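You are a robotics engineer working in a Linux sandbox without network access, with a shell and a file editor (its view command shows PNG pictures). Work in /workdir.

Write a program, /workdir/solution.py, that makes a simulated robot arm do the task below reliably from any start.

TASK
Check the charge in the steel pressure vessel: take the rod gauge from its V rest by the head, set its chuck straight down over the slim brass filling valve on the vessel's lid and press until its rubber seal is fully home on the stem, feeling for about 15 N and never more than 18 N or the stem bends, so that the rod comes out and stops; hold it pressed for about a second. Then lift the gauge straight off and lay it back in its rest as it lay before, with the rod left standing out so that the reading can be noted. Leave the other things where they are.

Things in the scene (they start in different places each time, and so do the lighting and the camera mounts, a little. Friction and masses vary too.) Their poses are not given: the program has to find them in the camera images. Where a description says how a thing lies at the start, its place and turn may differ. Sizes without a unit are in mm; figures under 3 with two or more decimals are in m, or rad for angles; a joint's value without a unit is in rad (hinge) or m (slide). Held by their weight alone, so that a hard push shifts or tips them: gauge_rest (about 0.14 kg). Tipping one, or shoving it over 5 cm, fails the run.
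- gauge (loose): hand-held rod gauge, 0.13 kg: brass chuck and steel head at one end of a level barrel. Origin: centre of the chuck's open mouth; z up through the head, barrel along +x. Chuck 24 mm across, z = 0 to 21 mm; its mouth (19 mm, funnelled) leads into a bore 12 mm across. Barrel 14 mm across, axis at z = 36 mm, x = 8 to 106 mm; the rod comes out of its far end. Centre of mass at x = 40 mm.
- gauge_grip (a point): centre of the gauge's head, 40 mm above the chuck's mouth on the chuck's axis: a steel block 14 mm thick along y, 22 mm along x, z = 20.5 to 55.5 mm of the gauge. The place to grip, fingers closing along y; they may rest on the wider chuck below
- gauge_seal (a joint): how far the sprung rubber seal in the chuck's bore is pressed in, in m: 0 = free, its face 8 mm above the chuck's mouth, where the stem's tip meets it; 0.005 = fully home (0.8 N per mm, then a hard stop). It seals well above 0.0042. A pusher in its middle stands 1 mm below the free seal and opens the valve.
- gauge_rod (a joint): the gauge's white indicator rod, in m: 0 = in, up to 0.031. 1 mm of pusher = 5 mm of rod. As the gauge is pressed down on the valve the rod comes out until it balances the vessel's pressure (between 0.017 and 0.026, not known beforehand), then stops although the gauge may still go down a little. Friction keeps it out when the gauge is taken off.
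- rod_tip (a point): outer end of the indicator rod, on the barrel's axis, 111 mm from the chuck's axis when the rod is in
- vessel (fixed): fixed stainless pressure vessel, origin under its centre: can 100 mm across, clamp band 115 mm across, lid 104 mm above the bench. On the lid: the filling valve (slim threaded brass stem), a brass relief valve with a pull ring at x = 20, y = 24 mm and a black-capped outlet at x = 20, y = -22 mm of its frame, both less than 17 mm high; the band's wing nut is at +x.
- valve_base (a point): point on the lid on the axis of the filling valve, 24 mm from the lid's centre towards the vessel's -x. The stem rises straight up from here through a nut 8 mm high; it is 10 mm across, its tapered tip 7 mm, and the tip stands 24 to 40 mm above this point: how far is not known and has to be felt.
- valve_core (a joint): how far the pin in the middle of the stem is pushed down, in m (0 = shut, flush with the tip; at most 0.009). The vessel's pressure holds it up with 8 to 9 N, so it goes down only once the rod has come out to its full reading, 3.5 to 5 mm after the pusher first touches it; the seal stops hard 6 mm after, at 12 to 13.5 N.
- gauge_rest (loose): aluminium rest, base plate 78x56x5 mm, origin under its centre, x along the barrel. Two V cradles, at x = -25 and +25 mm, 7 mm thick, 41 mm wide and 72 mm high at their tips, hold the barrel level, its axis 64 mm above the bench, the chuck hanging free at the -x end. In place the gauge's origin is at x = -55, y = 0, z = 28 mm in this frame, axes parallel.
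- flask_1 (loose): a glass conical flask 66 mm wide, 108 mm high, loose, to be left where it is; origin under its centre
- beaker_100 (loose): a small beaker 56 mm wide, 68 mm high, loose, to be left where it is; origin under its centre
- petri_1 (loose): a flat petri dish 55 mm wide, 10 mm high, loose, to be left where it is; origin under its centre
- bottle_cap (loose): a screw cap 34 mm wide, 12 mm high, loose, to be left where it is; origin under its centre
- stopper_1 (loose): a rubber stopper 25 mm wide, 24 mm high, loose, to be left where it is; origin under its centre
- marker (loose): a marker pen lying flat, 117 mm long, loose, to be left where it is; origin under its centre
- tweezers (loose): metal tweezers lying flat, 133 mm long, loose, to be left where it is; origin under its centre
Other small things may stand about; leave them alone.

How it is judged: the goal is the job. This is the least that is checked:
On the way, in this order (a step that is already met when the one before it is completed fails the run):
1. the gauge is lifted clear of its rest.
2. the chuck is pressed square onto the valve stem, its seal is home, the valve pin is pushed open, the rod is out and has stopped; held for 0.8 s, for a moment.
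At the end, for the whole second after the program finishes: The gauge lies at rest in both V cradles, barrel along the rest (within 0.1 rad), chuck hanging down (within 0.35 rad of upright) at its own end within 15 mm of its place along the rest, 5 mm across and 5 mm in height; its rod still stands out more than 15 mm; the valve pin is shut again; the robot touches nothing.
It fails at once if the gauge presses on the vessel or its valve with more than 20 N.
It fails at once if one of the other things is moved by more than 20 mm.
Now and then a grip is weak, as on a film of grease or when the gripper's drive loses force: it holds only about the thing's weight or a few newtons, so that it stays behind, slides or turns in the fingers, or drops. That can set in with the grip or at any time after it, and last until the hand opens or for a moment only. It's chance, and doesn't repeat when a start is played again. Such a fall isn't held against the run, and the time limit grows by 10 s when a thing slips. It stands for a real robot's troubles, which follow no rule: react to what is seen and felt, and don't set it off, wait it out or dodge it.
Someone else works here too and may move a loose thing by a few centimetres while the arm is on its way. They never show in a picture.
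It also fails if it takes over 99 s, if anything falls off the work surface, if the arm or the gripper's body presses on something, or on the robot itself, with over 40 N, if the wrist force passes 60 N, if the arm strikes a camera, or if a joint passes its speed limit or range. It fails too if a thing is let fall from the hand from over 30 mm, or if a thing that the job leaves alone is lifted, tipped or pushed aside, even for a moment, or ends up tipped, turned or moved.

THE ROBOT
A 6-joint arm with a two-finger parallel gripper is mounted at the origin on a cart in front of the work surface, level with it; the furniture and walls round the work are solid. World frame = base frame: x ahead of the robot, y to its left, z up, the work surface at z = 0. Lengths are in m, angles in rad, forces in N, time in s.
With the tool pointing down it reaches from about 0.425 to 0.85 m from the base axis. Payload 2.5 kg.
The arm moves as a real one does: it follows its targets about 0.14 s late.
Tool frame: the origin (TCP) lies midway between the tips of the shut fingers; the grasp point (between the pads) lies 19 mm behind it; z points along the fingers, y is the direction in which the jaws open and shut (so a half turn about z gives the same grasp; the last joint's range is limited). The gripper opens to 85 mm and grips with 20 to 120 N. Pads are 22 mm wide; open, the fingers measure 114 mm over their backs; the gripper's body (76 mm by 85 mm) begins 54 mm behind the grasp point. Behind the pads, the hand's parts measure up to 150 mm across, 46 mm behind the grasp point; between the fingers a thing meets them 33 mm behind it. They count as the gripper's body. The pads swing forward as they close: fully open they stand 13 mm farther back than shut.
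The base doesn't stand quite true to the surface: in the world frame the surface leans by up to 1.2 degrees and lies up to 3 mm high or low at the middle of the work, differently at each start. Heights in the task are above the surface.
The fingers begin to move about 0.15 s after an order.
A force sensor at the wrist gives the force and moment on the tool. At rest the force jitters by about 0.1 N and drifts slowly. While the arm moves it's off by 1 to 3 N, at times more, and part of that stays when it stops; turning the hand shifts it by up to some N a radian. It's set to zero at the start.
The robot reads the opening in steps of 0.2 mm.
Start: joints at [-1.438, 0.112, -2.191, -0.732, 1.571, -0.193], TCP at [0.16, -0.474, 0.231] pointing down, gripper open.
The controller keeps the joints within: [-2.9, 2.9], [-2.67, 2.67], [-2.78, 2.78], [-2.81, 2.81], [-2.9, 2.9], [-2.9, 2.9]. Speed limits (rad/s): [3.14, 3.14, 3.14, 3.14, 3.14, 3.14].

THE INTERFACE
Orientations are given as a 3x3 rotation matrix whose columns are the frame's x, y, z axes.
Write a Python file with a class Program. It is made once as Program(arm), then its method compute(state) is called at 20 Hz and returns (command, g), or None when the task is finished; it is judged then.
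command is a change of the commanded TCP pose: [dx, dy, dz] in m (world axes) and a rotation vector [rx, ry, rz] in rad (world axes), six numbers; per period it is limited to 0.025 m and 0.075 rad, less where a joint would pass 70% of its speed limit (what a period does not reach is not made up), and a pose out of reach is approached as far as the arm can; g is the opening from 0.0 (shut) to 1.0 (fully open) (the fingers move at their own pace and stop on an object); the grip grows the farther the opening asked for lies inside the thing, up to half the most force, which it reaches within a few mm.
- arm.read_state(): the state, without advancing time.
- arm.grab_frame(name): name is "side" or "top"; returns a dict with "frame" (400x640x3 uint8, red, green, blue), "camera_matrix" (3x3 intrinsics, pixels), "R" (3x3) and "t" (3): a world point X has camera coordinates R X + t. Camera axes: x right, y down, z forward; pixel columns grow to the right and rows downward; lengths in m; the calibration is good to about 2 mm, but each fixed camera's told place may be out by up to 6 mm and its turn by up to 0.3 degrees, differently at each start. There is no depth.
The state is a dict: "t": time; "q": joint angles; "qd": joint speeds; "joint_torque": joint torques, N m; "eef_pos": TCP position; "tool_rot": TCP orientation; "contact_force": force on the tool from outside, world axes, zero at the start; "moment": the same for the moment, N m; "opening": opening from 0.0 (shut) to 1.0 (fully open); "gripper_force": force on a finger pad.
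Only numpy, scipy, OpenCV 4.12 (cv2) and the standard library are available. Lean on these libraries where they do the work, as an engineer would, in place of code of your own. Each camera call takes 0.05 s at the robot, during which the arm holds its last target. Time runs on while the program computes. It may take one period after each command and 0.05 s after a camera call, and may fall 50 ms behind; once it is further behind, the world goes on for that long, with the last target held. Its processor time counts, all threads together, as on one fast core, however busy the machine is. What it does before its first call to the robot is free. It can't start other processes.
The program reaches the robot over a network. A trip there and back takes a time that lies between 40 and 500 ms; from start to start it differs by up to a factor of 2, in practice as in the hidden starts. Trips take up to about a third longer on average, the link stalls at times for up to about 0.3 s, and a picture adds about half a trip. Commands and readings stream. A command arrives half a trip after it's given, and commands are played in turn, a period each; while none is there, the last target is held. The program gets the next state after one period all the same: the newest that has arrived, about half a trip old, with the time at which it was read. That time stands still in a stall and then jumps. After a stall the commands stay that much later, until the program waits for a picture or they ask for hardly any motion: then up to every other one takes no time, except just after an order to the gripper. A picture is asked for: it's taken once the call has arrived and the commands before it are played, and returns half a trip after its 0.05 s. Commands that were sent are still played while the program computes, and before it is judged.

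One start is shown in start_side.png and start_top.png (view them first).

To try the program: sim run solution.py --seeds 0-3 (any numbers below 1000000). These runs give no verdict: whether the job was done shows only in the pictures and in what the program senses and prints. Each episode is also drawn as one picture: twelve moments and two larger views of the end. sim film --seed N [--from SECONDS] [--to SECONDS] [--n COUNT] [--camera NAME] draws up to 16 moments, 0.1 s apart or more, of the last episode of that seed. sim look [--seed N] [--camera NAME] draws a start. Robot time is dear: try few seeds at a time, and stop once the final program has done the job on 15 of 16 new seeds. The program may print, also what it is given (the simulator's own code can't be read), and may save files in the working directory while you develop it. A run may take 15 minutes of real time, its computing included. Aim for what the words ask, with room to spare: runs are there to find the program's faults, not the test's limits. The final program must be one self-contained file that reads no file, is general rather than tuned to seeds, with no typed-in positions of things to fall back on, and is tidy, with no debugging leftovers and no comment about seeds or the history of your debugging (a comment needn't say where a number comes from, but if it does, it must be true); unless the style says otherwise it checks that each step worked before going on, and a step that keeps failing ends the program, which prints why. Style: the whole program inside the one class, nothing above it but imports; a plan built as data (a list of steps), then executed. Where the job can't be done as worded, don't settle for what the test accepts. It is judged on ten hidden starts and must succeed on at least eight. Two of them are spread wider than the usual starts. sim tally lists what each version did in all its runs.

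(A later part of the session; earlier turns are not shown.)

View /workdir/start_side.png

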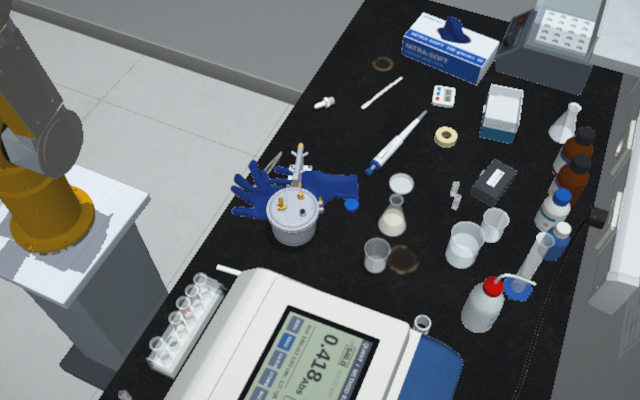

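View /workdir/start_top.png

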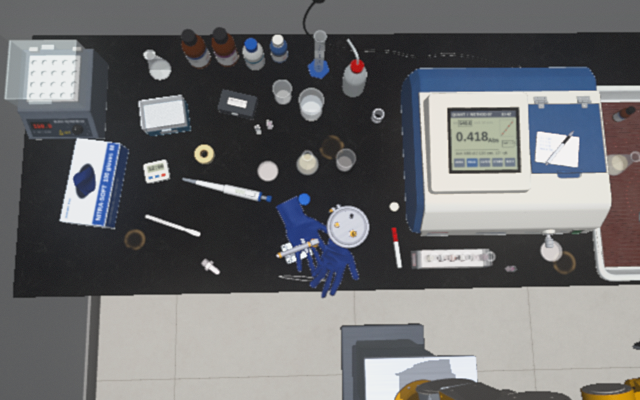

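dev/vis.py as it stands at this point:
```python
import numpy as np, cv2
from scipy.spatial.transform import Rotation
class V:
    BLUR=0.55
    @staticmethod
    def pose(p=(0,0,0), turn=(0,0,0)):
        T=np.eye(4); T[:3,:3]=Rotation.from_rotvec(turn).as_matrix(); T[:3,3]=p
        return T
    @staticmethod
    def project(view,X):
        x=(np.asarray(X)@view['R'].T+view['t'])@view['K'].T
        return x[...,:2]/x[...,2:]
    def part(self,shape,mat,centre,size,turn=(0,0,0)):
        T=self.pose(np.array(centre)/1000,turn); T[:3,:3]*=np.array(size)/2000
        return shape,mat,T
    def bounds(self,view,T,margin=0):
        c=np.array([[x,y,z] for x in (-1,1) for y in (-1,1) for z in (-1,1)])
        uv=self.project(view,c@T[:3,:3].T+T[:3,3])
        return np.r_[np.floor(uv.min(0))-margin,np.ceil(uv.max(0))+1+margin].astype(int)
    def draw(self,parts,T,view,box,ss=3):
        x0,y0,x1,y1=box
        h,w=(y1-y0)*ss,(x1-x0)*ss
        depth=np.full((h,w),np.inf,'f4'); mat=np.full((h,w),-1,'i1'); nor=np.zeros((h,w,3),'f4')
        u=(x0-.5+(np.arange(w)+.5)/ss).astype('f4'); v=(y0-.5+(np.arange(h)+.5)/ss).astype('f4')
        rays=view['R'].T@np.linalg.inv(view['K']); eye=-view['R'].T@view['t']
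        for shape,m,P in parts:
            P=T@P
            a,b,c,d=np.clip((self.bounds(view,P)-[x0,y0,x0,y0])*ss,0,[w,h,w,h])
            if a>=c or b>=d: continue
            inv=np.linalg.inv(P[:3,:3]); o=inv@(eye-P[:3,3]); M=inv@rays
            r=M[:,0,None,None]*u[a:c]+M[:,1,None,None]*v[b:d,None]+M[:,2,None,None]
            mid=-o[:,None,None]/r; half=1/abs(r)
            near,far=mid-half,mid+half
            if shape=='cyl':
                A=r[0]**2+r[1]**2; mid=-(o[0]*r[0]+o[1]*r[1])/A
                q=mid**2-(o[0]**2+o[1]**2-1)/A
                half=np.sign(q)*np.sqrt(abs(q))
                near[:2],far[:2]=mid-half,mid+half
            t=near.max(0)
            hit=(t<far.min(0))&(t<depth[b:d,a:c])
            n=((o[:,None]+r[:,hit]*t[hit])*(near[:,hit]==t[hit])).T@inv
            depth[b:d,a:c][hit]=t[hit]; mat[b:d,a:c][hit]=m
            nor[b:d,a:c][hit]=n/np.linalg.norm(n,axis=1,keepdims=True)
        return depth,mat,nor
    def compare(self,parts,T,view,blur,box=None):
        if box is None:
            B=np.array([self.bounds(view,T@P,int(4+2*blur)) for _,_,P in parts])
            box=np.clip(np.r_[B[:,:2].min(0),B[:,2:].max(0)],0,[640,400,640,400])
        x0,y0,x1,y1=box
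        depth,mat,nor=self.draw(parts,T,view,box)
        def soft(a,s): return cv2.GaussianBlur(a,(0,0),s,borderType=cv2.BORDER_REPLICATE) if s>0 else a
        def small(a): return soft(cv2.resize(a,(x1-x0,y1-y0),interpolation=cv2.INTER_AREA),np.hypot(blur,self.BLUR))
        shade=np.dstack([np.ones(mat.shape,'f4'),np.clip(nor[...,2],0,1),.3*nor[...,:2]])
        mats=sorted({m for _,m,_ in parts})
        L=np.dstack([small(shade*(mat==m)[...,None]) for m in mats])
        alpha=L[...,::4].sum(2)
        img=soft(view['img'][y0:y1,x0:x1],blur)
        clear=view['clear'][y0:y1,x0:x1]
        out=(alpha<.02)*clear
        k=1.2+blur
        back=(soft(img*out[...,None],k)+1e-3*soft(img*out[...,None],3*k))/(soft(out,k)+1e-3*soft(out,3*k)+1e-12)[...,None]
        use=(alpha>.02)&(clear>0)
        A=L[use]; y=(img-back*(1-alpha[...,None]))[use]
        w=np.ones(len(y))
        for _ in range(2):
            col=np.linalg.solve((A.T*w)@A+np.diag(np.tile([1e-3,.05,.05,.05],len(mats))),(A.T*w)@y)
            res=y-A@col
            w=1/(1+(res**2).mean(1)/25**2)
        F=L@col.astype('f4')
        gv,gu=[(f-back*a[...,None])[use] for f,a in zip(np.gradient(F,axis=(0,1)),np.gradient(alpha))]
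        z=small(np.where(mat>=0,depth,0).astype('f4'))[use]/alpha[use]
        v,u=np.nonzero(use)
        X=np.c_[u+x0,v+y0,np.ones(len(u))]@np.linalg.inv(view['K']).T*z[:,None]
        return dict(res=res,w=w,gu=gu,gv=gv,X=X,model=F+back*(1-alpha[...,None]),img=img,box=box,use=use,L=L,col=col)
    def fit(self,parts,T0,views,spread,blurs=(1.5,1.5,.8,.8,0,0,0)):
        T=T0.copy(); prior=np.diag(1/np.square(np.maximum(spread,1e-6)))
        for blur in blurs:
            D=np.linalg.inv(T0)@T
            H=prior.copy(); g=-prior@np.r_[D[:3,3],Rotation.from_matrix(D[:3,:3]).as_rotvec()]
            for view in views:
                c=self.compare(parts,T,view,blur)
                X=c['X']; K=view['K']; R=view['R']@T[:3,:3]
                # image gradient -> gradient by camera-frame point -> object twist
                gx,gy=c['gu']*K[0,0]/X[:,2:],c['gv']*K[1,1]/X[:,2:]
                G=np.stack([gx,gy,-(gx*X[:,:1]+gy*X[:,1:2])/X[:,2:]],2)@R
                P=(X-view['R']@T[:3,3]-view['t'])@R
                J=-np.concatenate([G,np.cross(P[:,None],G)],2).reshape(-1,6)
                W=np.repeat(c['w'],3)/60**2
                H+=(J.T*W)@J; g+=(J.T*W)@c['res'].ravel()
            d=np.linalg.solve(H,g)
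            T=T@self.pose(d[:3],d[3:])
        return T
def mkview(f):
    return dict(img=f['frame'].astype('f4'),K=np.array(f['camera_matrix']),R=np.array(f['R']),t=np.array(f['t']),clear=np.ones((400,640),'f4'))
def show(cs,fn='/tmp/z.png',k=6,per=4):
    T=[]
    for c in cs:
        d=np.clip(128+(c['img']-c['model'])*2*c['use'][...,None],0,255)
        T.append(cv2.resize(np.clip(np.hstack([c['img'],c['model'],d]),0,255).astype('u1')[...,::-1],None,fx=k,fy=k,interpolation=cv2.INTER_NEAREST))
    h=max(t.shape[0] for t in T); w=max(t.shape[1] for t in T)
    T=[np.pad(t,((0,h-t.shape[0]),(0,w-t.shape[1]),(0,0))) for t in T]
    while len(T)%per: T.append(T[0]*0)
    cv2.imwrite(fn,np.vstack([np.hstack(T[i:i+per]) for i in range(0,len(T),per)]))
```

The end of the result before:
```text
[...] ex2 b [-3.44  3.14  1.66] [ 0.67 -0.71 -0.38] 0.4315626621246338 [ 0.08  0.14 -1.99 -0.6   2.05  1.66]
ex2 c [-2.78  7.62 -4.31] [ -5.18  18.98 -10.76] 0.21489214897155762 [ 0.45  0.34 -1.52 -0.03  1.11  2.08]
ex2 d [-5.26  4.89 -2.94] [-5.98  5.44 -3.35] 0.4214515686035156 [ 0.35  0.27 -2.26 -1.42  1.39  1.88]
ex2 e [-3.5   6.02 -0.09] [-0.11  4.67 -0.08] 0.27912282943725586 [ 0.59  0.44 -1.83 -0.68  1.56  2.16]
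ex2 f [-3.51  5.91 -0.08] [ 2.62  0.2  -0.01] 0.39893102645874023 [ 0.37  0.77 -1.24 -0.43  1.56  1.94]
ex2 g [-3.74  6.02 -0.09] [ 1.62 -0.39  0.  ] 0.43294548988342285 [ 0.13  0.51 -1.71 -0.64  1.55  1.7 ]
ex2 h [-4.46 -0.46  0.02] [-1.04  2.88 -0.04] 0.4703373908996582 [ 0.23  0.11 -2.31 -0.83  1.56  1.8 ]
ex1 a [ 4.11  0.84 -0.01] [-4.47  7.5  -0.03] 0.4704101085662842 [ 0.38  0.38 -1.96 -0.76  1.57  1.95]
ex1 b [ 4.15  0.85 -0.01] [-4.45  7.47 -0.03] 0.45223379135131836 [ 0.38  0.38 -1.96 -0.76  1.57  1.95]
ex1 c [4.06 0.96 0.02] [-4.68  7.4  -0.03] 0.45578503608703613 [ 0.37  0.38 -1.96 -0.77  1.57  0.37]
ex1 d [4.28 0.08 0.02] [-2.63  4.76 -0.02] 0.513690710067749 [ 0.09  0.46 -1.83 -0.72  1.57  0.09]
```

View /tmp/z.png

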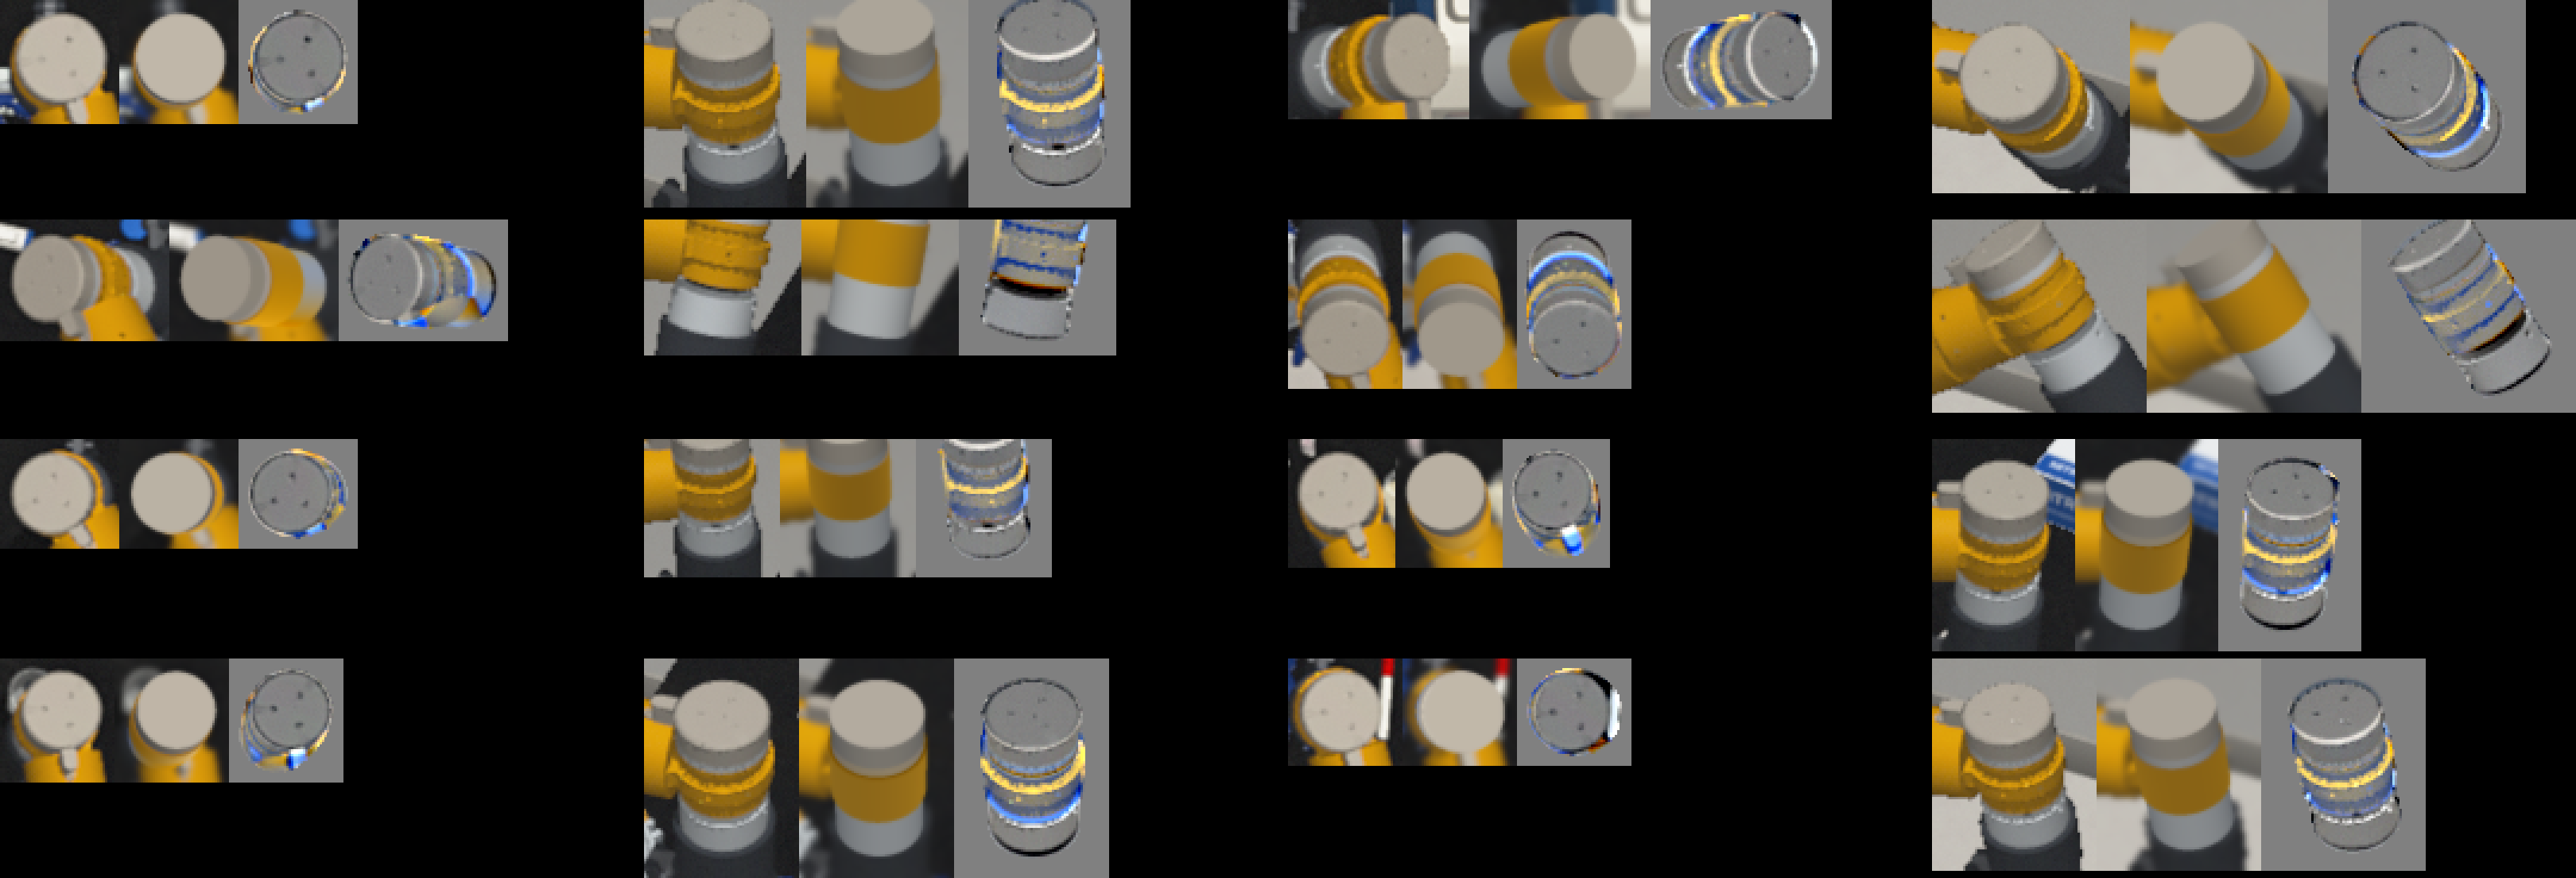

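```bash
cd /workdir/dev; cat > t2.py <<'E'
from vis import *
import pickle,time
from scipy.ndimage import map_coordinates
from scipy.optimize import least_squares
np.set_printoptions(precision=2,suppress=True,linewidth=200)
v=V()
def rim(view,T,d,r,full):
    a=np.linspace(0,2*np.pi,90,endpoint=False)
    n=np.c_[np.cos(a),np.sin(a),0*a]@T[:3,:3].T
    c=T[:3,3]-d*T[:3,2]
    eye=-view['R'].T@view['t']-c
    if not full:
        e=eye-T[:3,2]*(eye@T[:3,2]); n=n[n@e>.25*np.linalg.norm(e)]
    p=v.project(view,c+r*n); tn=v.project(view,c+r*n+1e-4*np.cross(T[:3,2],n))-p
    N=tn[:,::-1]*[1,-1]; N/=np.linalg.norm(N,axis=1,keepdims=True)
    c2=v.project(view,c); N*=np.sign(((p-c2)*N).sum(1))[:,None]
    g=view['img'][...,2]
    s=np.zeros(2)
    for step,k in ((.5,16),(.08,8)):
        S=s+np.mgrid[-k:k+1,-k:k+1].reshape(2,-1).T*step
        P=p+S[:,None]
        def at(P): return map_coordinates(g,[P[...,1],P[...,0]],order=1)
        sc=np.sqrt(np.clip(at(P-.7*N)-at(P+.7*N),0,None)+10).mean(1)
        s=S[sc.argmax()]
    return c2+s,sc.max(),s
D=[]
for fn in ('ex2','ex1'):
  log,pics=pickle.load(open(f'data/{fn}.pkl','rb'))
  for n,f,st in pics[1:]:
    T0=np.eye(4);T0[:3,:3]=st['tool_rot'];T0[:3,3]=st['eef_pos']
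    D.append((fn,n,T0,{c:mkview(f[c]) for c in f}))
for c,d,full in (('top',.278,1),('side',.278,1),('side',.165,0)):
  print(c,d,[(r,round(np.mean([rim(x[3][c],x[2],d,r/1000,full)[1] for x in D]),2)) for r in (29,30,30.5,31,31.5,32,32.5,33,34)])
for c,d,r,full in (('top',.278,.031,1),('side',.278,.031,1),('side',.165,.0315,0)):
  O=[(x,rim(x[3][c],x[2],d,r,full)) for x in D if not (c=='side' and full and x[0]=='ex2' and x[1] in 'ce')]
  def f(p):
    R=[p[1:7]/[3.5,3.5,3.5,3,3,3]*.1,p[7:13]/[3.5,3.5,3.5,3,3,3]*.1]
    for x,o in O:
      e=p[1:7] if x[0]=='ex2' else p[7:13]; vw=dict(x[3][c]); Q=Rotation.from_rotvec(e[3:]/1000).as_matrix()
      vw['R']=Q@vw['R']; vw['t']=Q@vw['t']+e[:3]/1000
      R.append(v.project(vw,x[2][:3,3]-p[0]/1000*x[2][:3,2])-o[0])
    return np.concatenate(R)
  s=least_squares(f,np.r_[d*1000,np.zeros(12)],loss='soft_l1',f_scale=.3); print(c,s.x)
  for (x,o),r_ in zip(O,s.fun[12:].reshape(-1,2)): print('  ',x[0],x[1],o[2],round(o[1],1),r_)
E
python3 t2.py
```

```text
top 0.278 [(29, np.float32(6.13)), (30, np.float32(6.93)), (30.5, np.float32(7.31)), (31, np.float32(7.61)), (31.5, np.float32(7.79)), (32, np.float32(7.83)), (32.5, np.float32(7.73)), (33, np.float32(7.5)), (34, np.float32(6.85))]
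side 0.278 [(29, np.float32(5.27)), (30, np.float32(5.68)), (30.5, np.float32(5.89)), (31, np.float32(6.06)), (31.5, np.float32(6.14)), (32, np.float32(6.07)), (32.5, np.float32(5.87)), (33, np.float32(5.66)), (34, np.float32(5.34))]
side 0.165 [(29, np.float32(7.37)), (30, np.float32(7.46)), (30.5, np.float32(7.49)), (31, np.float32(7.52)), (31.5, np.float32(7.53)), (32, np.float32(7.53)), (32.5, np.float32(7.51)), (33, np.float32(7.47)), (34, np.float32(7.32))]
top [278.3    0.35   3.87  -0.4    0.58  -6.81   1.24  -0.17  -2.24  -1.75   1.75  -0.01  -2.9 ]
   ex2 a [-2.92  2.  ] 8.0 [-0.11 -0.  ]
   ex2 b [-4.08  1.92] 5.6 [1.04 0.08]
   ex2 c [-3.32  1.76] 6.4 [0.12 0.05]
   ex2 d [-2.5   2.24] 6.4 [-0.63 -0.19]
   ex2 e [-3.16  1.74] 8.1 [-0.06 -0.02]
   ex2 f [-3.   1.5] 8.2 [-0.03  0.06]
   ex2 g [-2.76  1.74] 8.2 [-0.25  0.03]
   ex2 h [-3.66  1.84] 7.7 [ 0.53 -0.04]
   ex1 a [ 0.   -1.92] 8.0 [-0.03 -0.06]
   ex1 b [ 0.   -1.92] 8.2 [-0.03 -0.06]
   ex1 c [-0.08 -2.08] 8.4 [0.05 0.1 ]
   ex1 d [ 0.   -2.34] 8.1 [0.   0.04]
side [279.89   0.49  -2.79   0.81  -5.69   1.61  -2.9    1.35  -4.69   4.75  -2.42  -1.25  -5.16]
   ex2 a [0.84 1.18] 6.8 [-0.07 -0.  ]
   ex2 b [0.58 1.58] 6.8 [ 0.13 -0.06]
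   ex2 d [0.56 1.76] 5.9 [-0.16 -0.19]
   ex2 f [0.74 1.08] 6.8 [-0.   -0.06]
   ex2 g [1.16 0.66] 7.4 [-0.18  0.26]
   ex2 h [0.5  1.34] 5.9 [0.43 0.09]
   ex1 a [-0.58 -1.16] 6.2 [-0.01 -0.02]
   ex1 b [-0.58 -1.16] 6.2 [-0.01 -0.02]
   ex1 c [-0.66 -1.16] 6.2 [ 0.07 -0.02]
   ex1 d [-0.16 -2.  ] 7.2 [-0.04  0.07]
side [173.98   2.84   2.92   0.13  -0.66  -1.52   2.34  -0.63  -0.21  -0.51   0.58  -0.49   0.07]
   ex2 a [ 0.66 -1.92] 7.2 [ 0.06 -0.06]
   ex2 b [-0.34  0.42] 6.5 [-0.24 -0.05]
   ex2 c [ 1.84 -3.  ] 8.9 [-0.01  0.11]
   ex2 d [-1.66 -2.26] 8.6 [-0.    0.07]
   ex2 e [ 0.66 -1.74] 7.2 [-0.03 -0.01]
   ex2 f [ 1.16 -1.34] 7.2 [-0.01 -0.04]
   ex2 g [ 0.66 -1.34] 7.2 [0.11 0.07]
   ex2 h [ 0.08 -1.58] 7.2 [ 0.09 -0.08]
   ex1 a [-0.92 -4.08] 7.5 [0.04 0.05]
   ex1 b [-0.92 -4.  ] 7.5 [ 0.04 -0.03]
   ex1 c [-0.84 -4.  ] 7.5 [-0.08 -0.02]
   ex1 d [-0.84 -3.84] 7.7 [ 0.   -0.01]
```

```bash
cd /workdir/dev; sed -i "s/('top',.278,.031,1),('side',.278,.031,1),('side',.165,.0315,0)/('top',.2785,.0318,1),('side',.279,.0315,1),('side',.174,.0315,0),('side',.174,.0325,0)/" t2.py; python3 t2.py | tail -n +4
cat > t3.py <<'E'
from vis import *
import pickle,time
from scipy.optimize import minimize
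np.set_printoptions(precision=2,suppress=True,linewidth=200)
v=V(); Y=(0,np.pi/2,0)
def gauge(n0=11,n1=18,nr=8,t0=98,t1=106,tr=8,rr=4.5):
    return [v.part('cyl',0,(0,0,10.5),(24,24,21)),v.part('box',1,(0,0,38),(22,14,35)),v.part('cyl',1,(57,0,36),(14,14,92),Y),
      v.part('cyl',0,((n0+n1)/2,0,36),(2*nr,2*nr,n1-n0),Y),v.part('cyl',0,((t0+t1)/2,0,36),(2*tr,2*tr,t1-t0),Y),v.part('cyl',2,(108,0,36),(2*rr,2*rr,6),Y)]
def rest(pw=16,at=4,ph=52,o=(55,0,-28)):
    o=np.array(o)
    P=[v.part('box',3,o+(0,0,2.5),(78,56,5))]
    for x in (-25,25):
        P.append(v.part('box',4,o+(x,0,(5+ph)/2),(7,pw,ph-5)))
        for s in (-1,1):
            L=25.3+at; c=np.array([x,0,54.1])+np.array([0,s,1])*.7071*(25.3-at)/2+np.array([0,s,-1])*.7071*at/2
            P.append(v.part('box',4,o+c,(7,L,at),(s*np.pi/4,0,0)))
    return P
def vessel(h=32,bz=100,b0=90,lr=50,nr=9,rr=6,rh=14,orr=5,oh=12):
    return [v.part('cyl',0,(0,0,45),(100,100,90)),v.part('cyl',1,(0,0,(bz+b0)/2),(115,115,bz-b0)),v.part('cyl',1,(0,0,100),(2*lr,2*lr,8)),
      v.part('cyl',2,(-24,0,108),(2*nr,2*nr,8)),v.part('cyl',2,(-24,0,104+h/2),(10,10,h)),v.part('cyl',2,(20,24,104+rh/2),(2*rr,2*rr,rh)),v.part('cyl',3,(20,-22,104+oh/2),(2*orr,2*orr,oh))]
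def back(view,uv,z):
    e=-view['R'].T@view['t']; d=view['R'].T@np.linalg.inv(view['K'])@np.r_[uv,1]; return e+d*(z-e[2])/d[2]
if __name__=='__main__':
  L=[]
  for s in range(4):
    d=pickle.load(open(f'data/c{s}.pkl','rb'))
    L.append(np.hstack([cv2.resize(d[c][0]['frame'][130:300,220:420,::-1],None,fx=2,fy=2) for c in ('top','side')]))
  cv2.imwrite('/tmp/z.png',np.vstack([np.hstack(L[:2]),np.hstack(L[2:])]))
E
python3 t3.py
```

View /tmp/z.png

```text
top [278.18  -0.01   5.4    0.89   2.03  -6.5    0.92  -0.04  -1.8   -1.37   1.5   -0.1   -5.56]
   ex2 a [-3.08  2.34] 8.3 [-0.07 -0.1 ]
   ex2 b [-3.92  2.  ] 5.4 [0.45 0.18]
   ex2 c [-3.08  2.  ] 6.9 [0.09 0.03]
   ex2 d [-2.66  2.08] 6.8 [-0.58 -0.17]
   ex2 e [-3.08  1.76] 8.4 [-0.02  0.04]
   ex2 f [-3.    1.76] 8.4 [-0.02  0.07]
   ex2 g [-2.92  2.  ] 8.4 [-0.25 -0.02]
   ex2 h [-3.66  1.84] 7.9 [ 0.39 -0.02]
   ex1 a [ 0.08 -1.5 ] 8.2 [-0.03 -0.13]
   ex1 b [ 0.08 -1.58] 8.3 [-0.03 -0.05]
   ex1 c [ 0.   -1.76] 8.6 [0.05 0.13]
   ex1 d [-0.16 -2.16] 8.3 [0.02 0.06]
side [280.4    3.51  -2.69   0.4   -6.12  -1.46  -3.35   1.26  -3.17   3.25  -1.86  -1.33  -4.56]
   ex2 a [0.92 1.58] 6.9 [-0.11  0.1 ]
   ex2 b [0.92 1.92] 7.0 [ 0.01 -0.02]
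   ex2 d [0.42 2.42] 5.7 [-0.03 -0.4 ]
   ex2 f [0.58 1.58] 7.0 [-0.01 -0.05]
   ex2 g [1.08 1.34] 7.8 [-0.05  0.08]
   ex2 h [0.58 1.74] 5.9 [0.23 0.16]
   ex1 a [-0.66 -0.66] 6.2 [ 0.02 -0.02]
   ex1 b [-0.66 -0.66] 6.2 [ 0.02 -0.02]
   ex1 c [-0.66 -0.66] 6.2 [ 0.01 -0.01]
   ex1 d [-0.24 -1.26] 7.3 [-0.04  0.05]
side [173.6    1.91   2.95   0.21  -0.33  -0.76   2.57  -0.61  -0.56  -0.34   0.67  -0.52  -0.02]
   ex2 a [1.   2.08] 7.2 [ 0.03 -0.05]
   ex2 b [1.16 1.92] 6.6 [-0.15 -0.02]
   ex2 c [1. 2.] 8.9 [-0.05  0.03]
   ex2 d [1.08 1.84] 8.6 [0.02 0.01]
   ex2 e [0.92 1.76] 7.2 [-0.01 -0.  ]
   ex2 f [0.84 2.08] 7.2 [-0.03  0.01]
   ex2 g [0.66 2.  ] 7.2 [0.11 0.04]
   ex2 h [0.76 1.74] 7.2 [ 0.08 -0.02]
   ex1 a [-0.66 -0.58] 7.5 [0.03 0.  ]
   ex1 b [-0.66 -0.58] 7.5 [0.03 0.  ]
   ex1 c [-0.58 -0.58] 7.5 [-0.05  0.  ]
   ex1 d [-0.66 -0.58] 7.7 [-0. -0.]
side [173.64  -0.38   1.42   0.12  -0.95   1.36   1.72  -0.51  -0.96  -0.59   1.09  -0.61  -0.17]
   ex2 a [0.92 1.58] 7.2 [-0.09 -0.04]
   ex2 b [0.74 1.34] 6.6 [0.08 0.07]
   ex2 c [0.84 1.76] 8.8 [-0.02 -0.19]
   ex2 d [0.84 1.66] 8.5 [ 0.13 -0.21]
   ex2 e [0.92 1.34] 7.2 [-0.02  0.08]
   ex2 f [0.84 1.58] 7.2 [-0.08 -0.01]
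   ex2 g [0.74 1.42] 7.2 [-0.07  0.1 ]
   ex2 h [0.74 1.18] 7.1 [0.07 0.17]
   ex1 a [-0.66 -1.08] 7.5 [0. 0.]
   ex1 b [-0.66 -1.08] 7.5 [0. 0.]
   ex1 c [-0.66 -1.08] 7.4 [0. 0.]
   ex1 d [-0.66 -1.08] 7.6 [-0. -0.]
```

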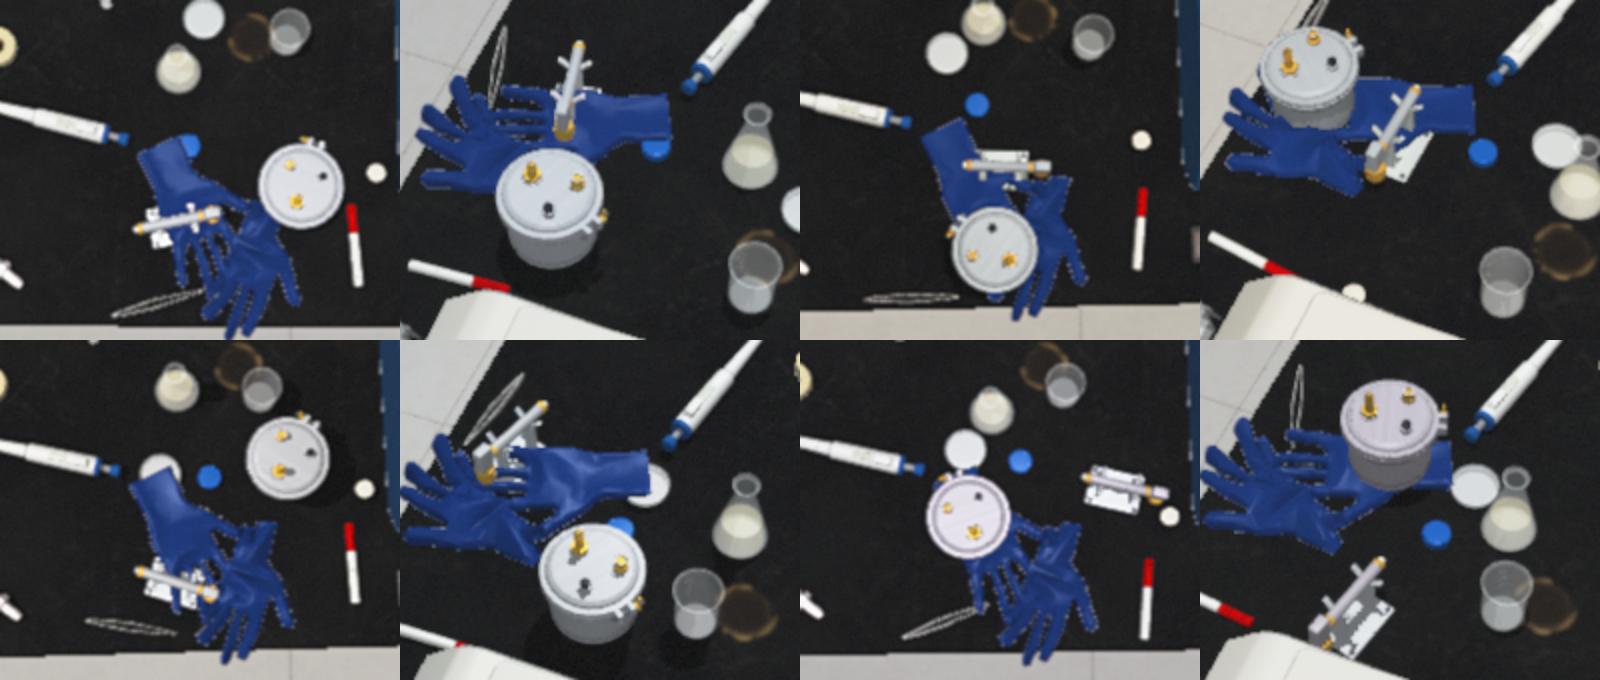

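```bash
cd /workdir/dev; cat > t4.py <<'E'
from t3 import *
init={0:((212,213),(138,229),(301,185),(297,201)),1:((243,167),(165,165),(195,250),(210,260)),2:((210,253),(140,231),(288,118),(281,130)),3:((360,152),(286,136),(168,176),(175,191))}
G=[];VS=[];cs=[];cv=[]
def P(u): return np.array(u)/2+[220,130]
for s in range(4):
    d=pickle.load(open(f'data/c{s}.pkl','rb')); vs=[mkview(d[c][0]) for c in ('top','side')]
    a,b=back(vs[0],P(init[s][0]),.08),back(vs[0],P(init[s][1]),.064); y=np.arctan2(*(b-a)[1::-1])
    T0=v.pose([a[0],a[1],.028],[0,0,y])
    a,b=back(vs[0],P(init[s][2]),.104),back(vs[0],P(init[s][3]),.115); y=np.arctan2(*(a-b)[1::-1])
    V0=v.pose([a[0],a[1],0],[0,0,y])
    for vw in vs:
        t=time.time()
        T=v.fit(gauge()+rest(),T0,[vw],[.01,.01,0,0,0,.2],(3,3,2,2,1.5,1.5,.8,.8,0,0,0)); G.append((vw,T)); cs.append(v.compare(gauge()+rest(),T,vw,0))
        t=time.time()-t
        U=v.fit(vessel(),V0,[vw],[.01,.01,0,0,0,.2],(3,3,2,2,1.5,1.5,.8,.8,0,0,0)); VS.append((vw,U)); cv.append(v.compare(vessel(),U,vw,0))
        print(s,T[:3,3]*1000,np.arctan2(T[1,0],T[0,0]).round(3),U[:3,3]*1000,np.arctan2(U[1,0],U[0,0]).round(3),t)
show(cs,k=5,per=2);show(cv,'/tmp/y.png',k=4,per=2)
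pickle.dump((G,VS),open('data/fits.pkl','wb'))
E
python3 t4.py
```

View /tmp/z.png

View /tmp/y.png

```text
0 [504.11 298.98  28.  ] 1.777 [540.35 177.05   0.  ] -0.339 0.2943294048309326
0 [496.66 302.07  28.  ] 1.784 [534.75 179.19  -0.  ] -0.347 0.16877222061157227
1 [536.28 241.43  28.  ] 1.522 [422.21 309.46   0.  ] 0.94 0.18477249145507812
1 [539.42 235.4   28.  ] 1.516 [428.22 300.96  -0.  ] 0.927 0.34943175315856934
2 [429.43 294.92  28.  ] 1.244 [614.69 178.72   0.  ] -0.607 0.1285860538482666
2 [432.   294.58  28.  ] 1.268 [616.27 179.7   -0.  ] -0.613 0.1738753318786621
3 [564.37  79.85  28.  ] 1.318 [531.   347.47   0.  ] 0.329 0.1308422088623047
3 [569.46  80.61  28.  ] 1.33 [537.89 345.1   -0.  ] 0.321 0.19591927528381348
```

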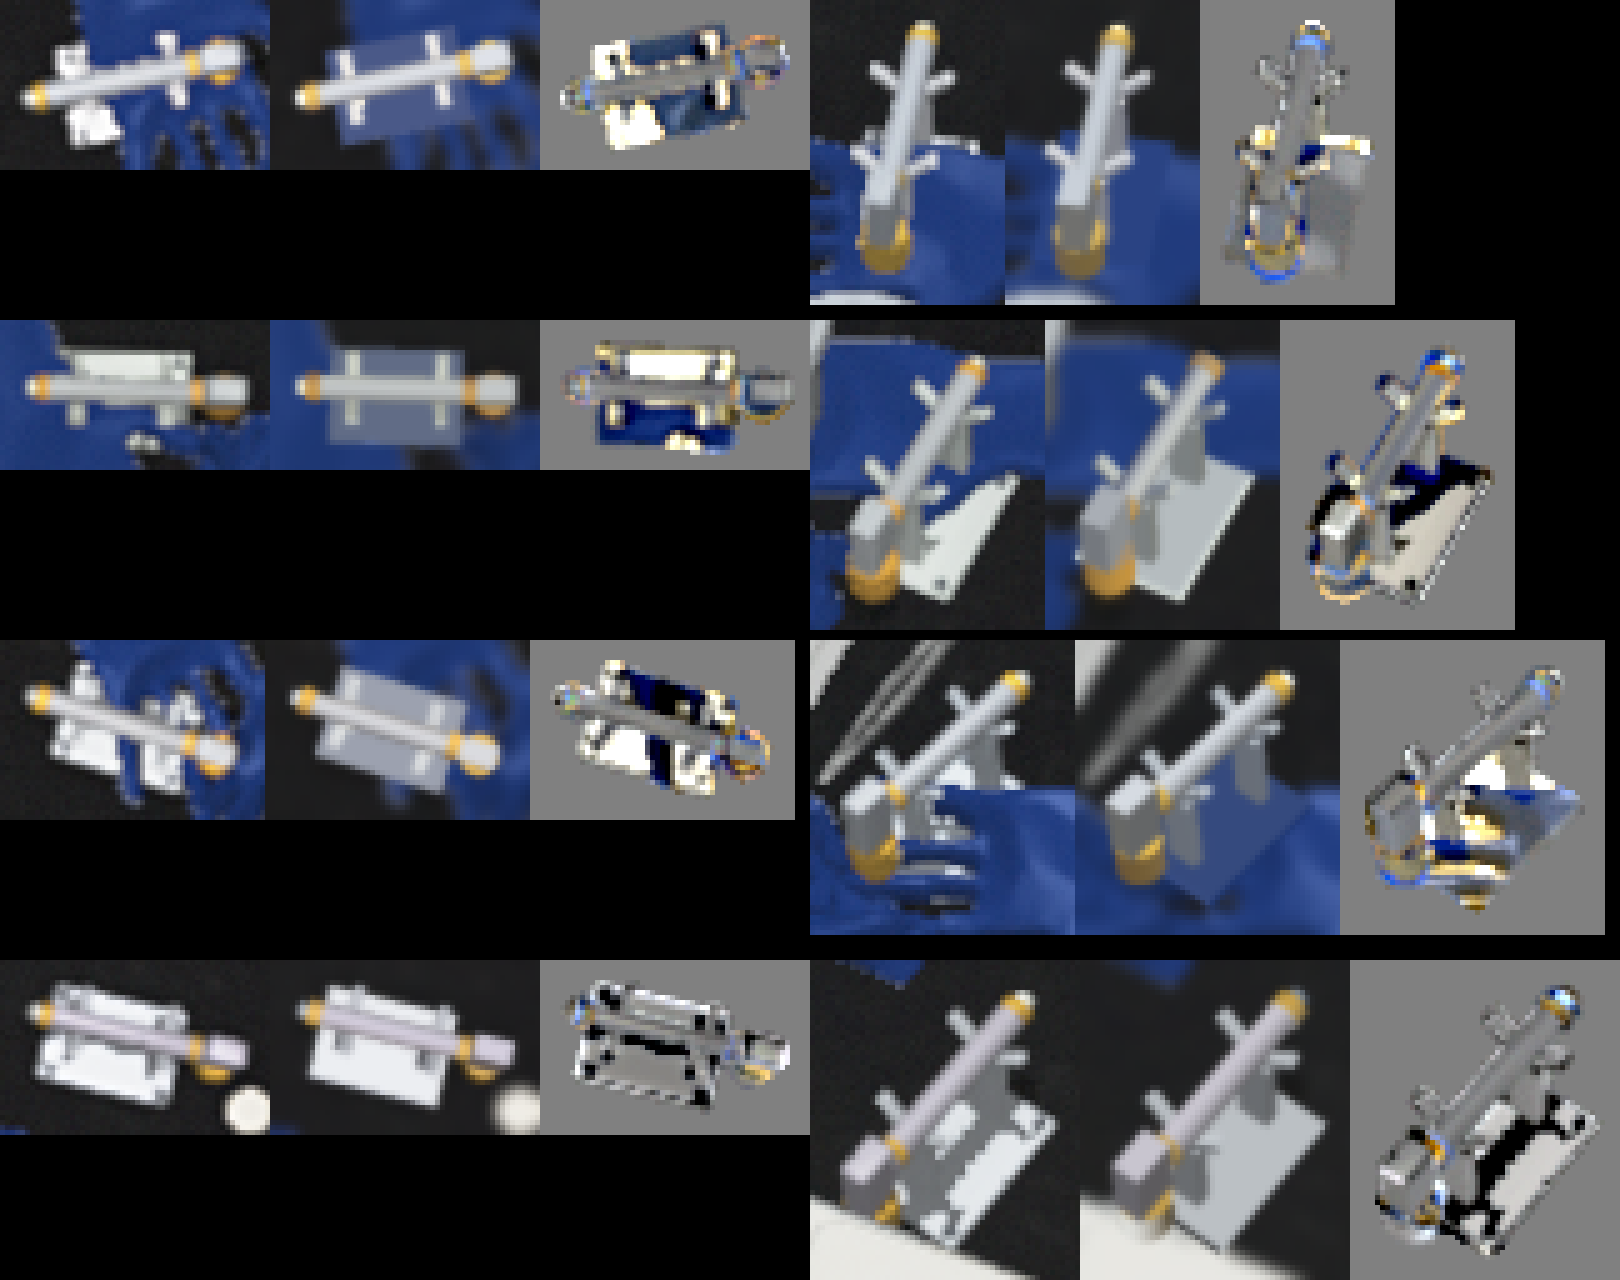

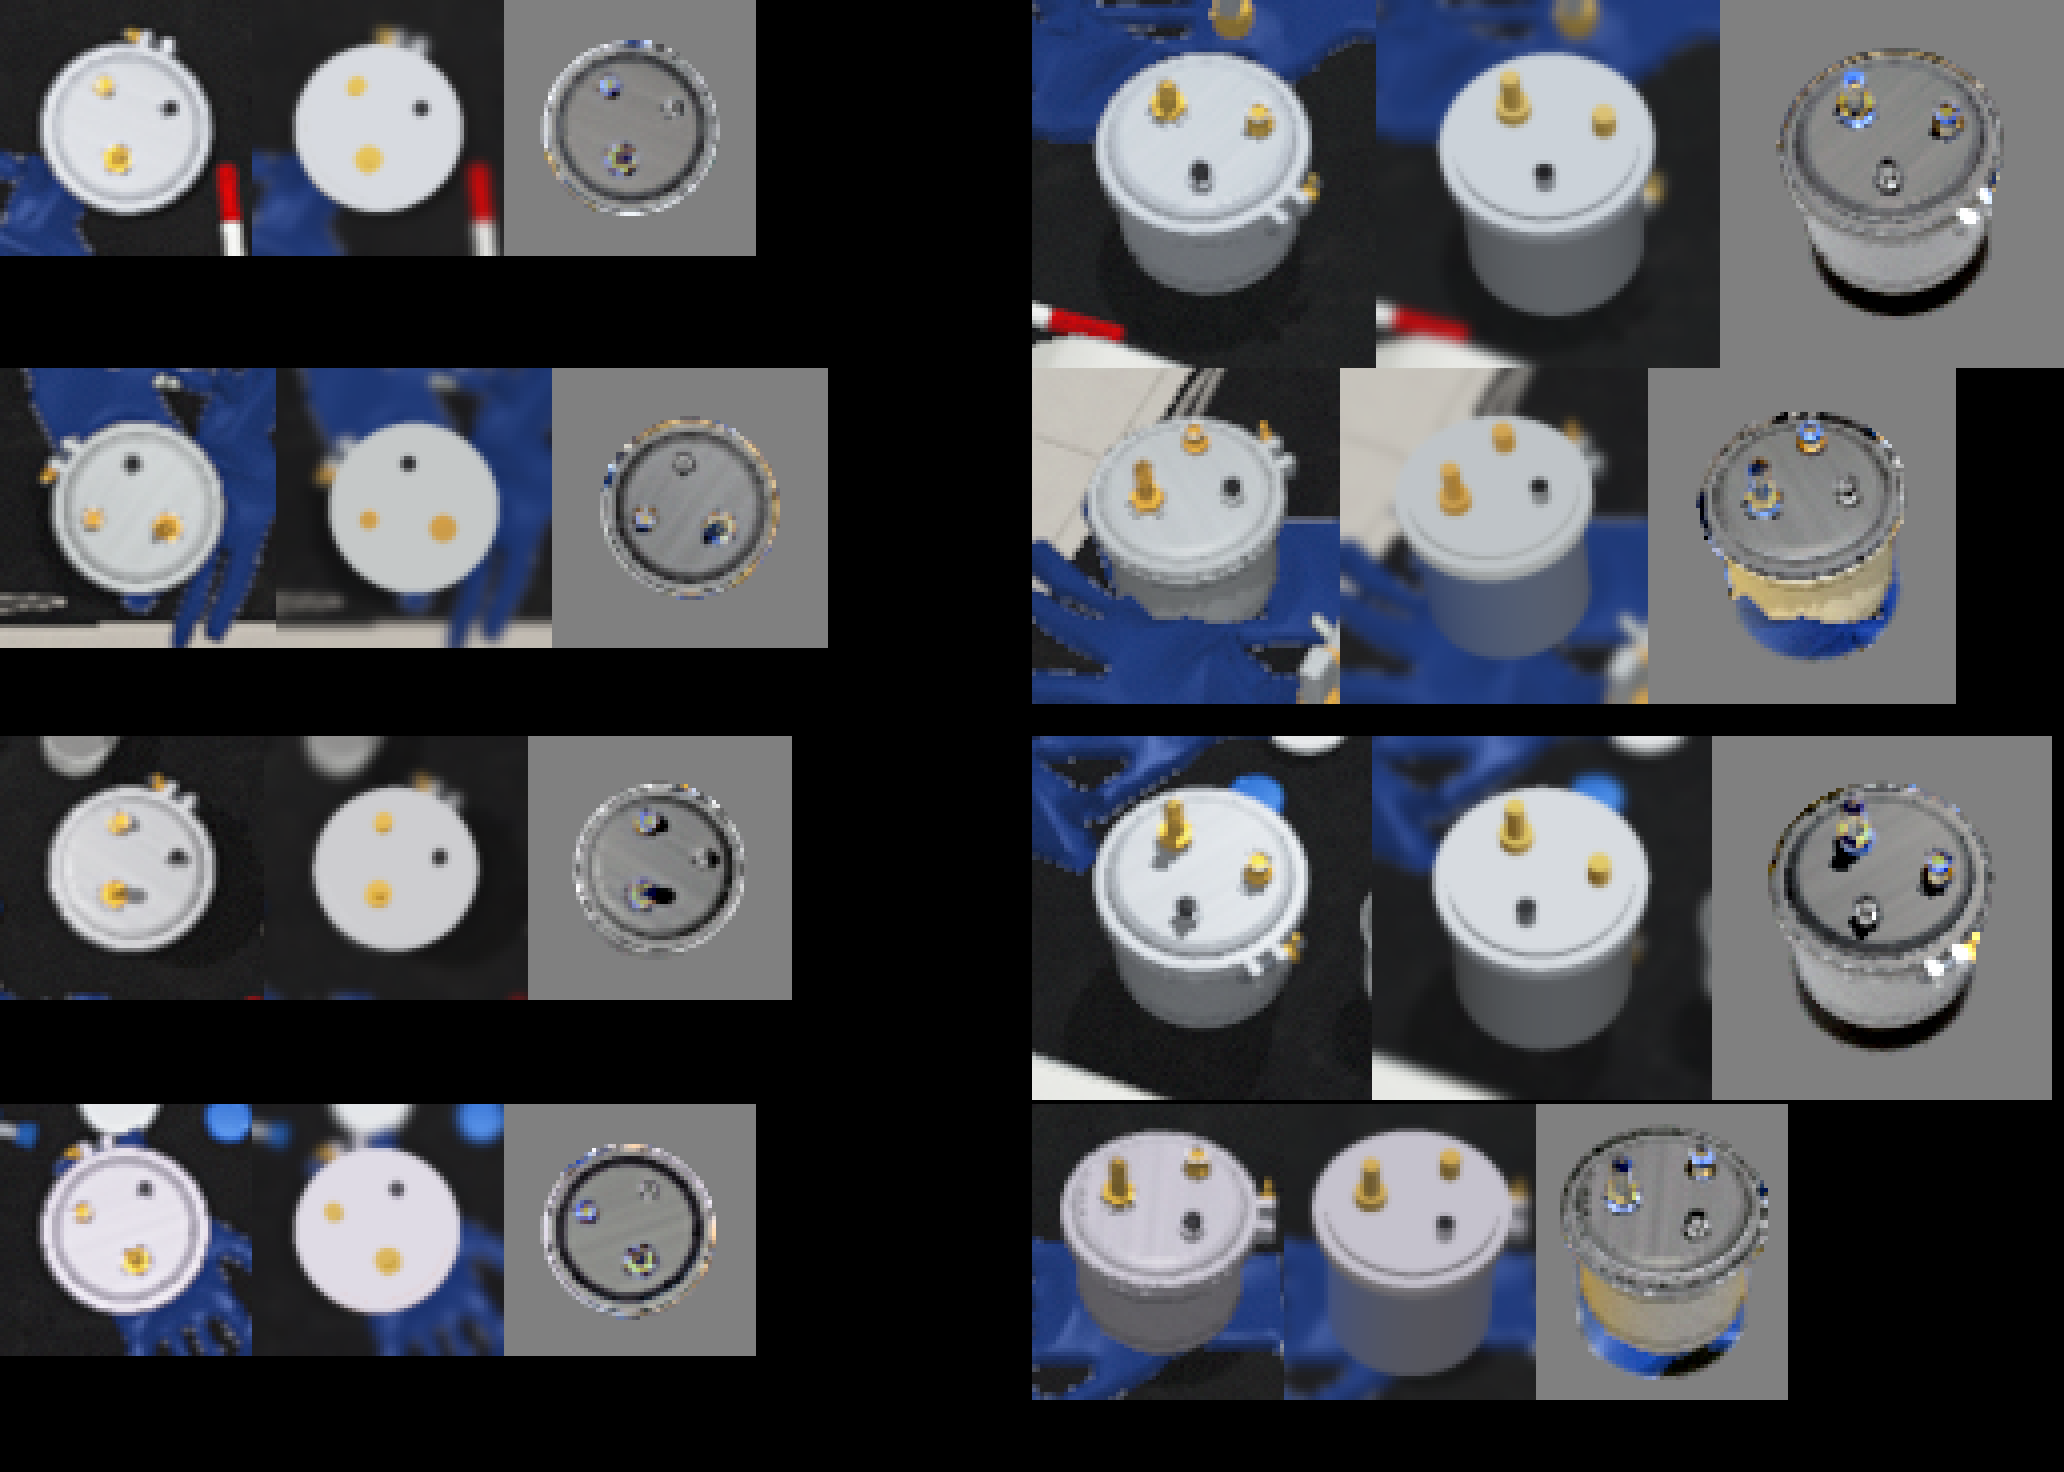

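```bash
cd /workdir/dev; cat > t5.py <<'E'
from t3 import *
G,VS=pickle.load(open('data/fits.pkl','rb'))
def gauge(n0=11,n1=18,nr=8,t0=98,t1=106,tr=8,rr=4.5,re=111,c0=0,cr=12,br=7,pw=16,at=4,ph=52,al=25.3,ht=55.5,ox=55):
    P=[v.part('cyl',0,(0,0,(21+c0)/2),(2*cr,2*cr,21-c0)),v.part('box',1,(0,0,(20.5+ht)/2),(22,14,ht-20.5)),v.part('cyl',1,(55,0,36),(2*br,2*br,92),Y),
      v.part('cyl',0,((n0+n1)/2,0,36),(2*nr,2*nr,n1-n0),Y),v.part('cyl',0,((t0+t1)/2,0,36),(2*tr,2*tr,t1-t0),Y),v.part('cyl',2,((re+104)/2,0,36),(2*rr,2*rr,re-104),Y)]
    o=np.array([ox,0,-28])
    for x in (-25,25):
        P.append(v.part('box',4,o+(x,0,(35+ph)/2),(7,pw,ph-35)))
        for s in (-1,1):
            L=al+at; c=np.array([x,0,54.1])+np.array([0,s,1])*.7071*(al-at)/2+np.array([0,s,-1])*.7071*at/2
            P.append(v.part('box',4,o+c,(7,L,at),(s*np.pi/4,0,0)))
    return P
def vessel(bz=100,b0=90,br=57.5,gr=50,lr=46,nr=9,nh=8,rr=6,rh=14,orr=5,oh=12,o0=6):
    return [v.part('cyl',0,(0,0,80),(100,100,30)),v.part('cyl',1,(0,0,(bz+b0)/2),(2*br,2*br,bz-b0)),v.part('cyl',4,(0,0,bz),(2*gr,2*gr,.5)),v.part('cyl',1,(0,0,100),(2*lr,2*lr,8)),
      v.part('cyl',2,(-24,0,104+nh/2),(2*nr,2*nr,nh)),v.part('cyl',2,(-24,0,104+14),(10,10,28)),v.part('cyl',2,(20,24,104+rh/2),(2*rr,2*rr,rh)),v.part('cyl',1,(20,-22,104+o0/2),(9,9,o0)),v.part('cyl',3,(20,-22,104+(oh+o0)/2),(2*orr,2*orr,oh-o0))]
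import inspect,sys
fn,S={'g':(gauge,G),'v':(vessel,VS)}[sys.argv[1]]
p={k:x.default for k,x in inspect.signature(fn).parameters.items()}
def cost(p):
    t=0
    for (vw,T),b in zip(S,boxes):
        c=v.compare(fn(**p),T,vw,0,b); r=((c['img']-c['model'])**2).mean(2); t+=np.log1p(r/25**2).sum()
    return t
for it in range(4):
    S=[(vw,v.fit(fn(**p),T,[vw],[.01,.01,0,0,0,.2],(.5,0,0,0))) for vw,T in S]
    boxes=[v.compare(fn(**p),T,vw,0)['box'] for vw,T in S]
    for k in p:
        if k in ('ht','br','cr','re','ox') and fn is gauge and it<3: continue
        ds=np.array([-2,-1,-.5,0,.5,1,2])*(1 if it<2 else .6)
        cs=[cost({**p,k:p[k]+d}) for d in ds]; p[k]=round(p[k]+ds[np.argmin(cs)],2)
    print(round(cost(p)),{k:float(x) for k,x in p.items()})
for b in (.3,.4,.5,.6,.7): V.BLUR=b; print(b,cost(p))
for vw,T in S: print(T[:3,3]*1000,np.arctan2(T[1,0],T[0,0]).round(3))
E
export OMP_NUM_THREADS=1; python3 t5.py g > /tmp/g.txt & python3 t5.py v; wait; cat /tmp/g.txt
```

```text
4869 {'bz': 100.0, 'b0': 89.5, 'br': 57.5, 'gr': 50.5, 'lr': 46.0, 'nr': 9.0, 'nh': 8.5, 'rr': 6.5, 'rh': 14.0, 'orr': 5.5, 'oh': 13.0, 'o0': 5.0}
4859 {'bz': 100.0, 'b0': 89.5, 'br': 57.5, 'gr': 50.5, 'lr': 46.0, 'nr': 9.0, 'nh': 8.5, 'rr': 6.5, 'rh': 14.0, 'orr': 5.5, 'oh': 13.5, 'o0': 3.0}
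4831 {'bz': 100.3, 'b0': 89.5, 'br': 57.5, 'gr': 50.8, 'lr': 45.7, 'nr': 9.0, 'nh': 8.5, 'rr': 6.5, 'rh': 14.0, 'orr': 5.5, 'oh': 13.5, 'o0': 1.8}
4838 {'bz': 100.6, 'b0': 89.8, 'br': 57.5, 'gr': 50.8, 'lr': 45.7, 'nr': 8.7, 'nh': 9.1, 'rr': 6.5, 'rh': 14.6, 'orr': 5.5, 'oh': 13.8, 'o0': 0.6}
0.3 5399.435
0.4 5251.3047
0.5 4937.176
0.6 4791.1133
0.7 4840.2163
[540.39 177.02   0.  ] -0.346
[535.05 178.68  -0.  ] -0.341
[422.31 309.41   0.  ] 0.94
[429.18 299.57  -0.  ] 0.922
[614.66 178.75   0.  ] -0.614
[616.46 179.33  -0.  ] -0.61
[531.17 347.48   0.  ] 0.328
[538.39 344.39  -0.  ] 0.317
3586 {'n0': 12.0, 'n1': 18.0, 'nr': 8.0, 't0': 99.0, 't1': 105.5, 'tr': 7.5, 'rr': 5.5, 're': 111.0, 'c0': 2.0, 'cr': 12.0, 'br': 7.0, 'pw': 14.0, 'at': 3.5, 'ph': 54.0, 'al': 25.3, 'ht': 55.5, 'ox': 55.0}
3531 {'n0': 13.0, 'n1': 18.0, 'nr': 8.0, 't0': 99.5, 't1': 105.5, 'tr': 7.5, 'rr': 5.5, 're': 111.0, 'c0': 4.0, 'cr': 12.0, 'br': 7.0, 'pw': 16.0, 'at': 3.5, 'ph': 56.0, 'al': 25.3, 'ht': 55.5, 'ox': 55.0}
3504 {'n0': 12.7, 'n1': 18.0, 'nr': 7.4, 't0': 99.8, 't1': 105.5, 'tr': 7.5, 'rr': 5.5, 're': 111.0, 'c0': 4.3, 'cr': 12.0, 'br': 7.0, 'pw': 16.0, 'at': 3.2, 'ph': 57.2, 'al': 25.6, 'ht': 55.5, 'ox': 55.0}
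3462 {'n0': 13.0, 'n1': 18.3, 'nr': 7.4, 't0': 99.8, 't1': 104.9, 'tr': 7.5, 'rr': 5.5, 're': 111.6, 'c0': 4.9, 'cr': 11.7, 'br': 7.3, 'pw': 16.0, 'at': 3.2, 'ph': 57.5, 'al': 25.3, 'ht': 54.3, 'ox': 55.0}
0.3 3494.289
0.4 3575.6255
0.5 3494.3457
0.6 3459.1094
0.7 3534.0247
[504.58 298.18  28.  ] 1.777
[496.96 301.83  28.  ] 1.787
[535.81 241.81  28.  ] 1.523
[542.71 233.47  28.  ] 1.526
[429.93 294.03  28.  ] 1.238
[431.99 294.27  28.  ] 1.268
[563.24  78.21  28.  ] 1.325
[569.25  80.54  28.  ] 1.33
```

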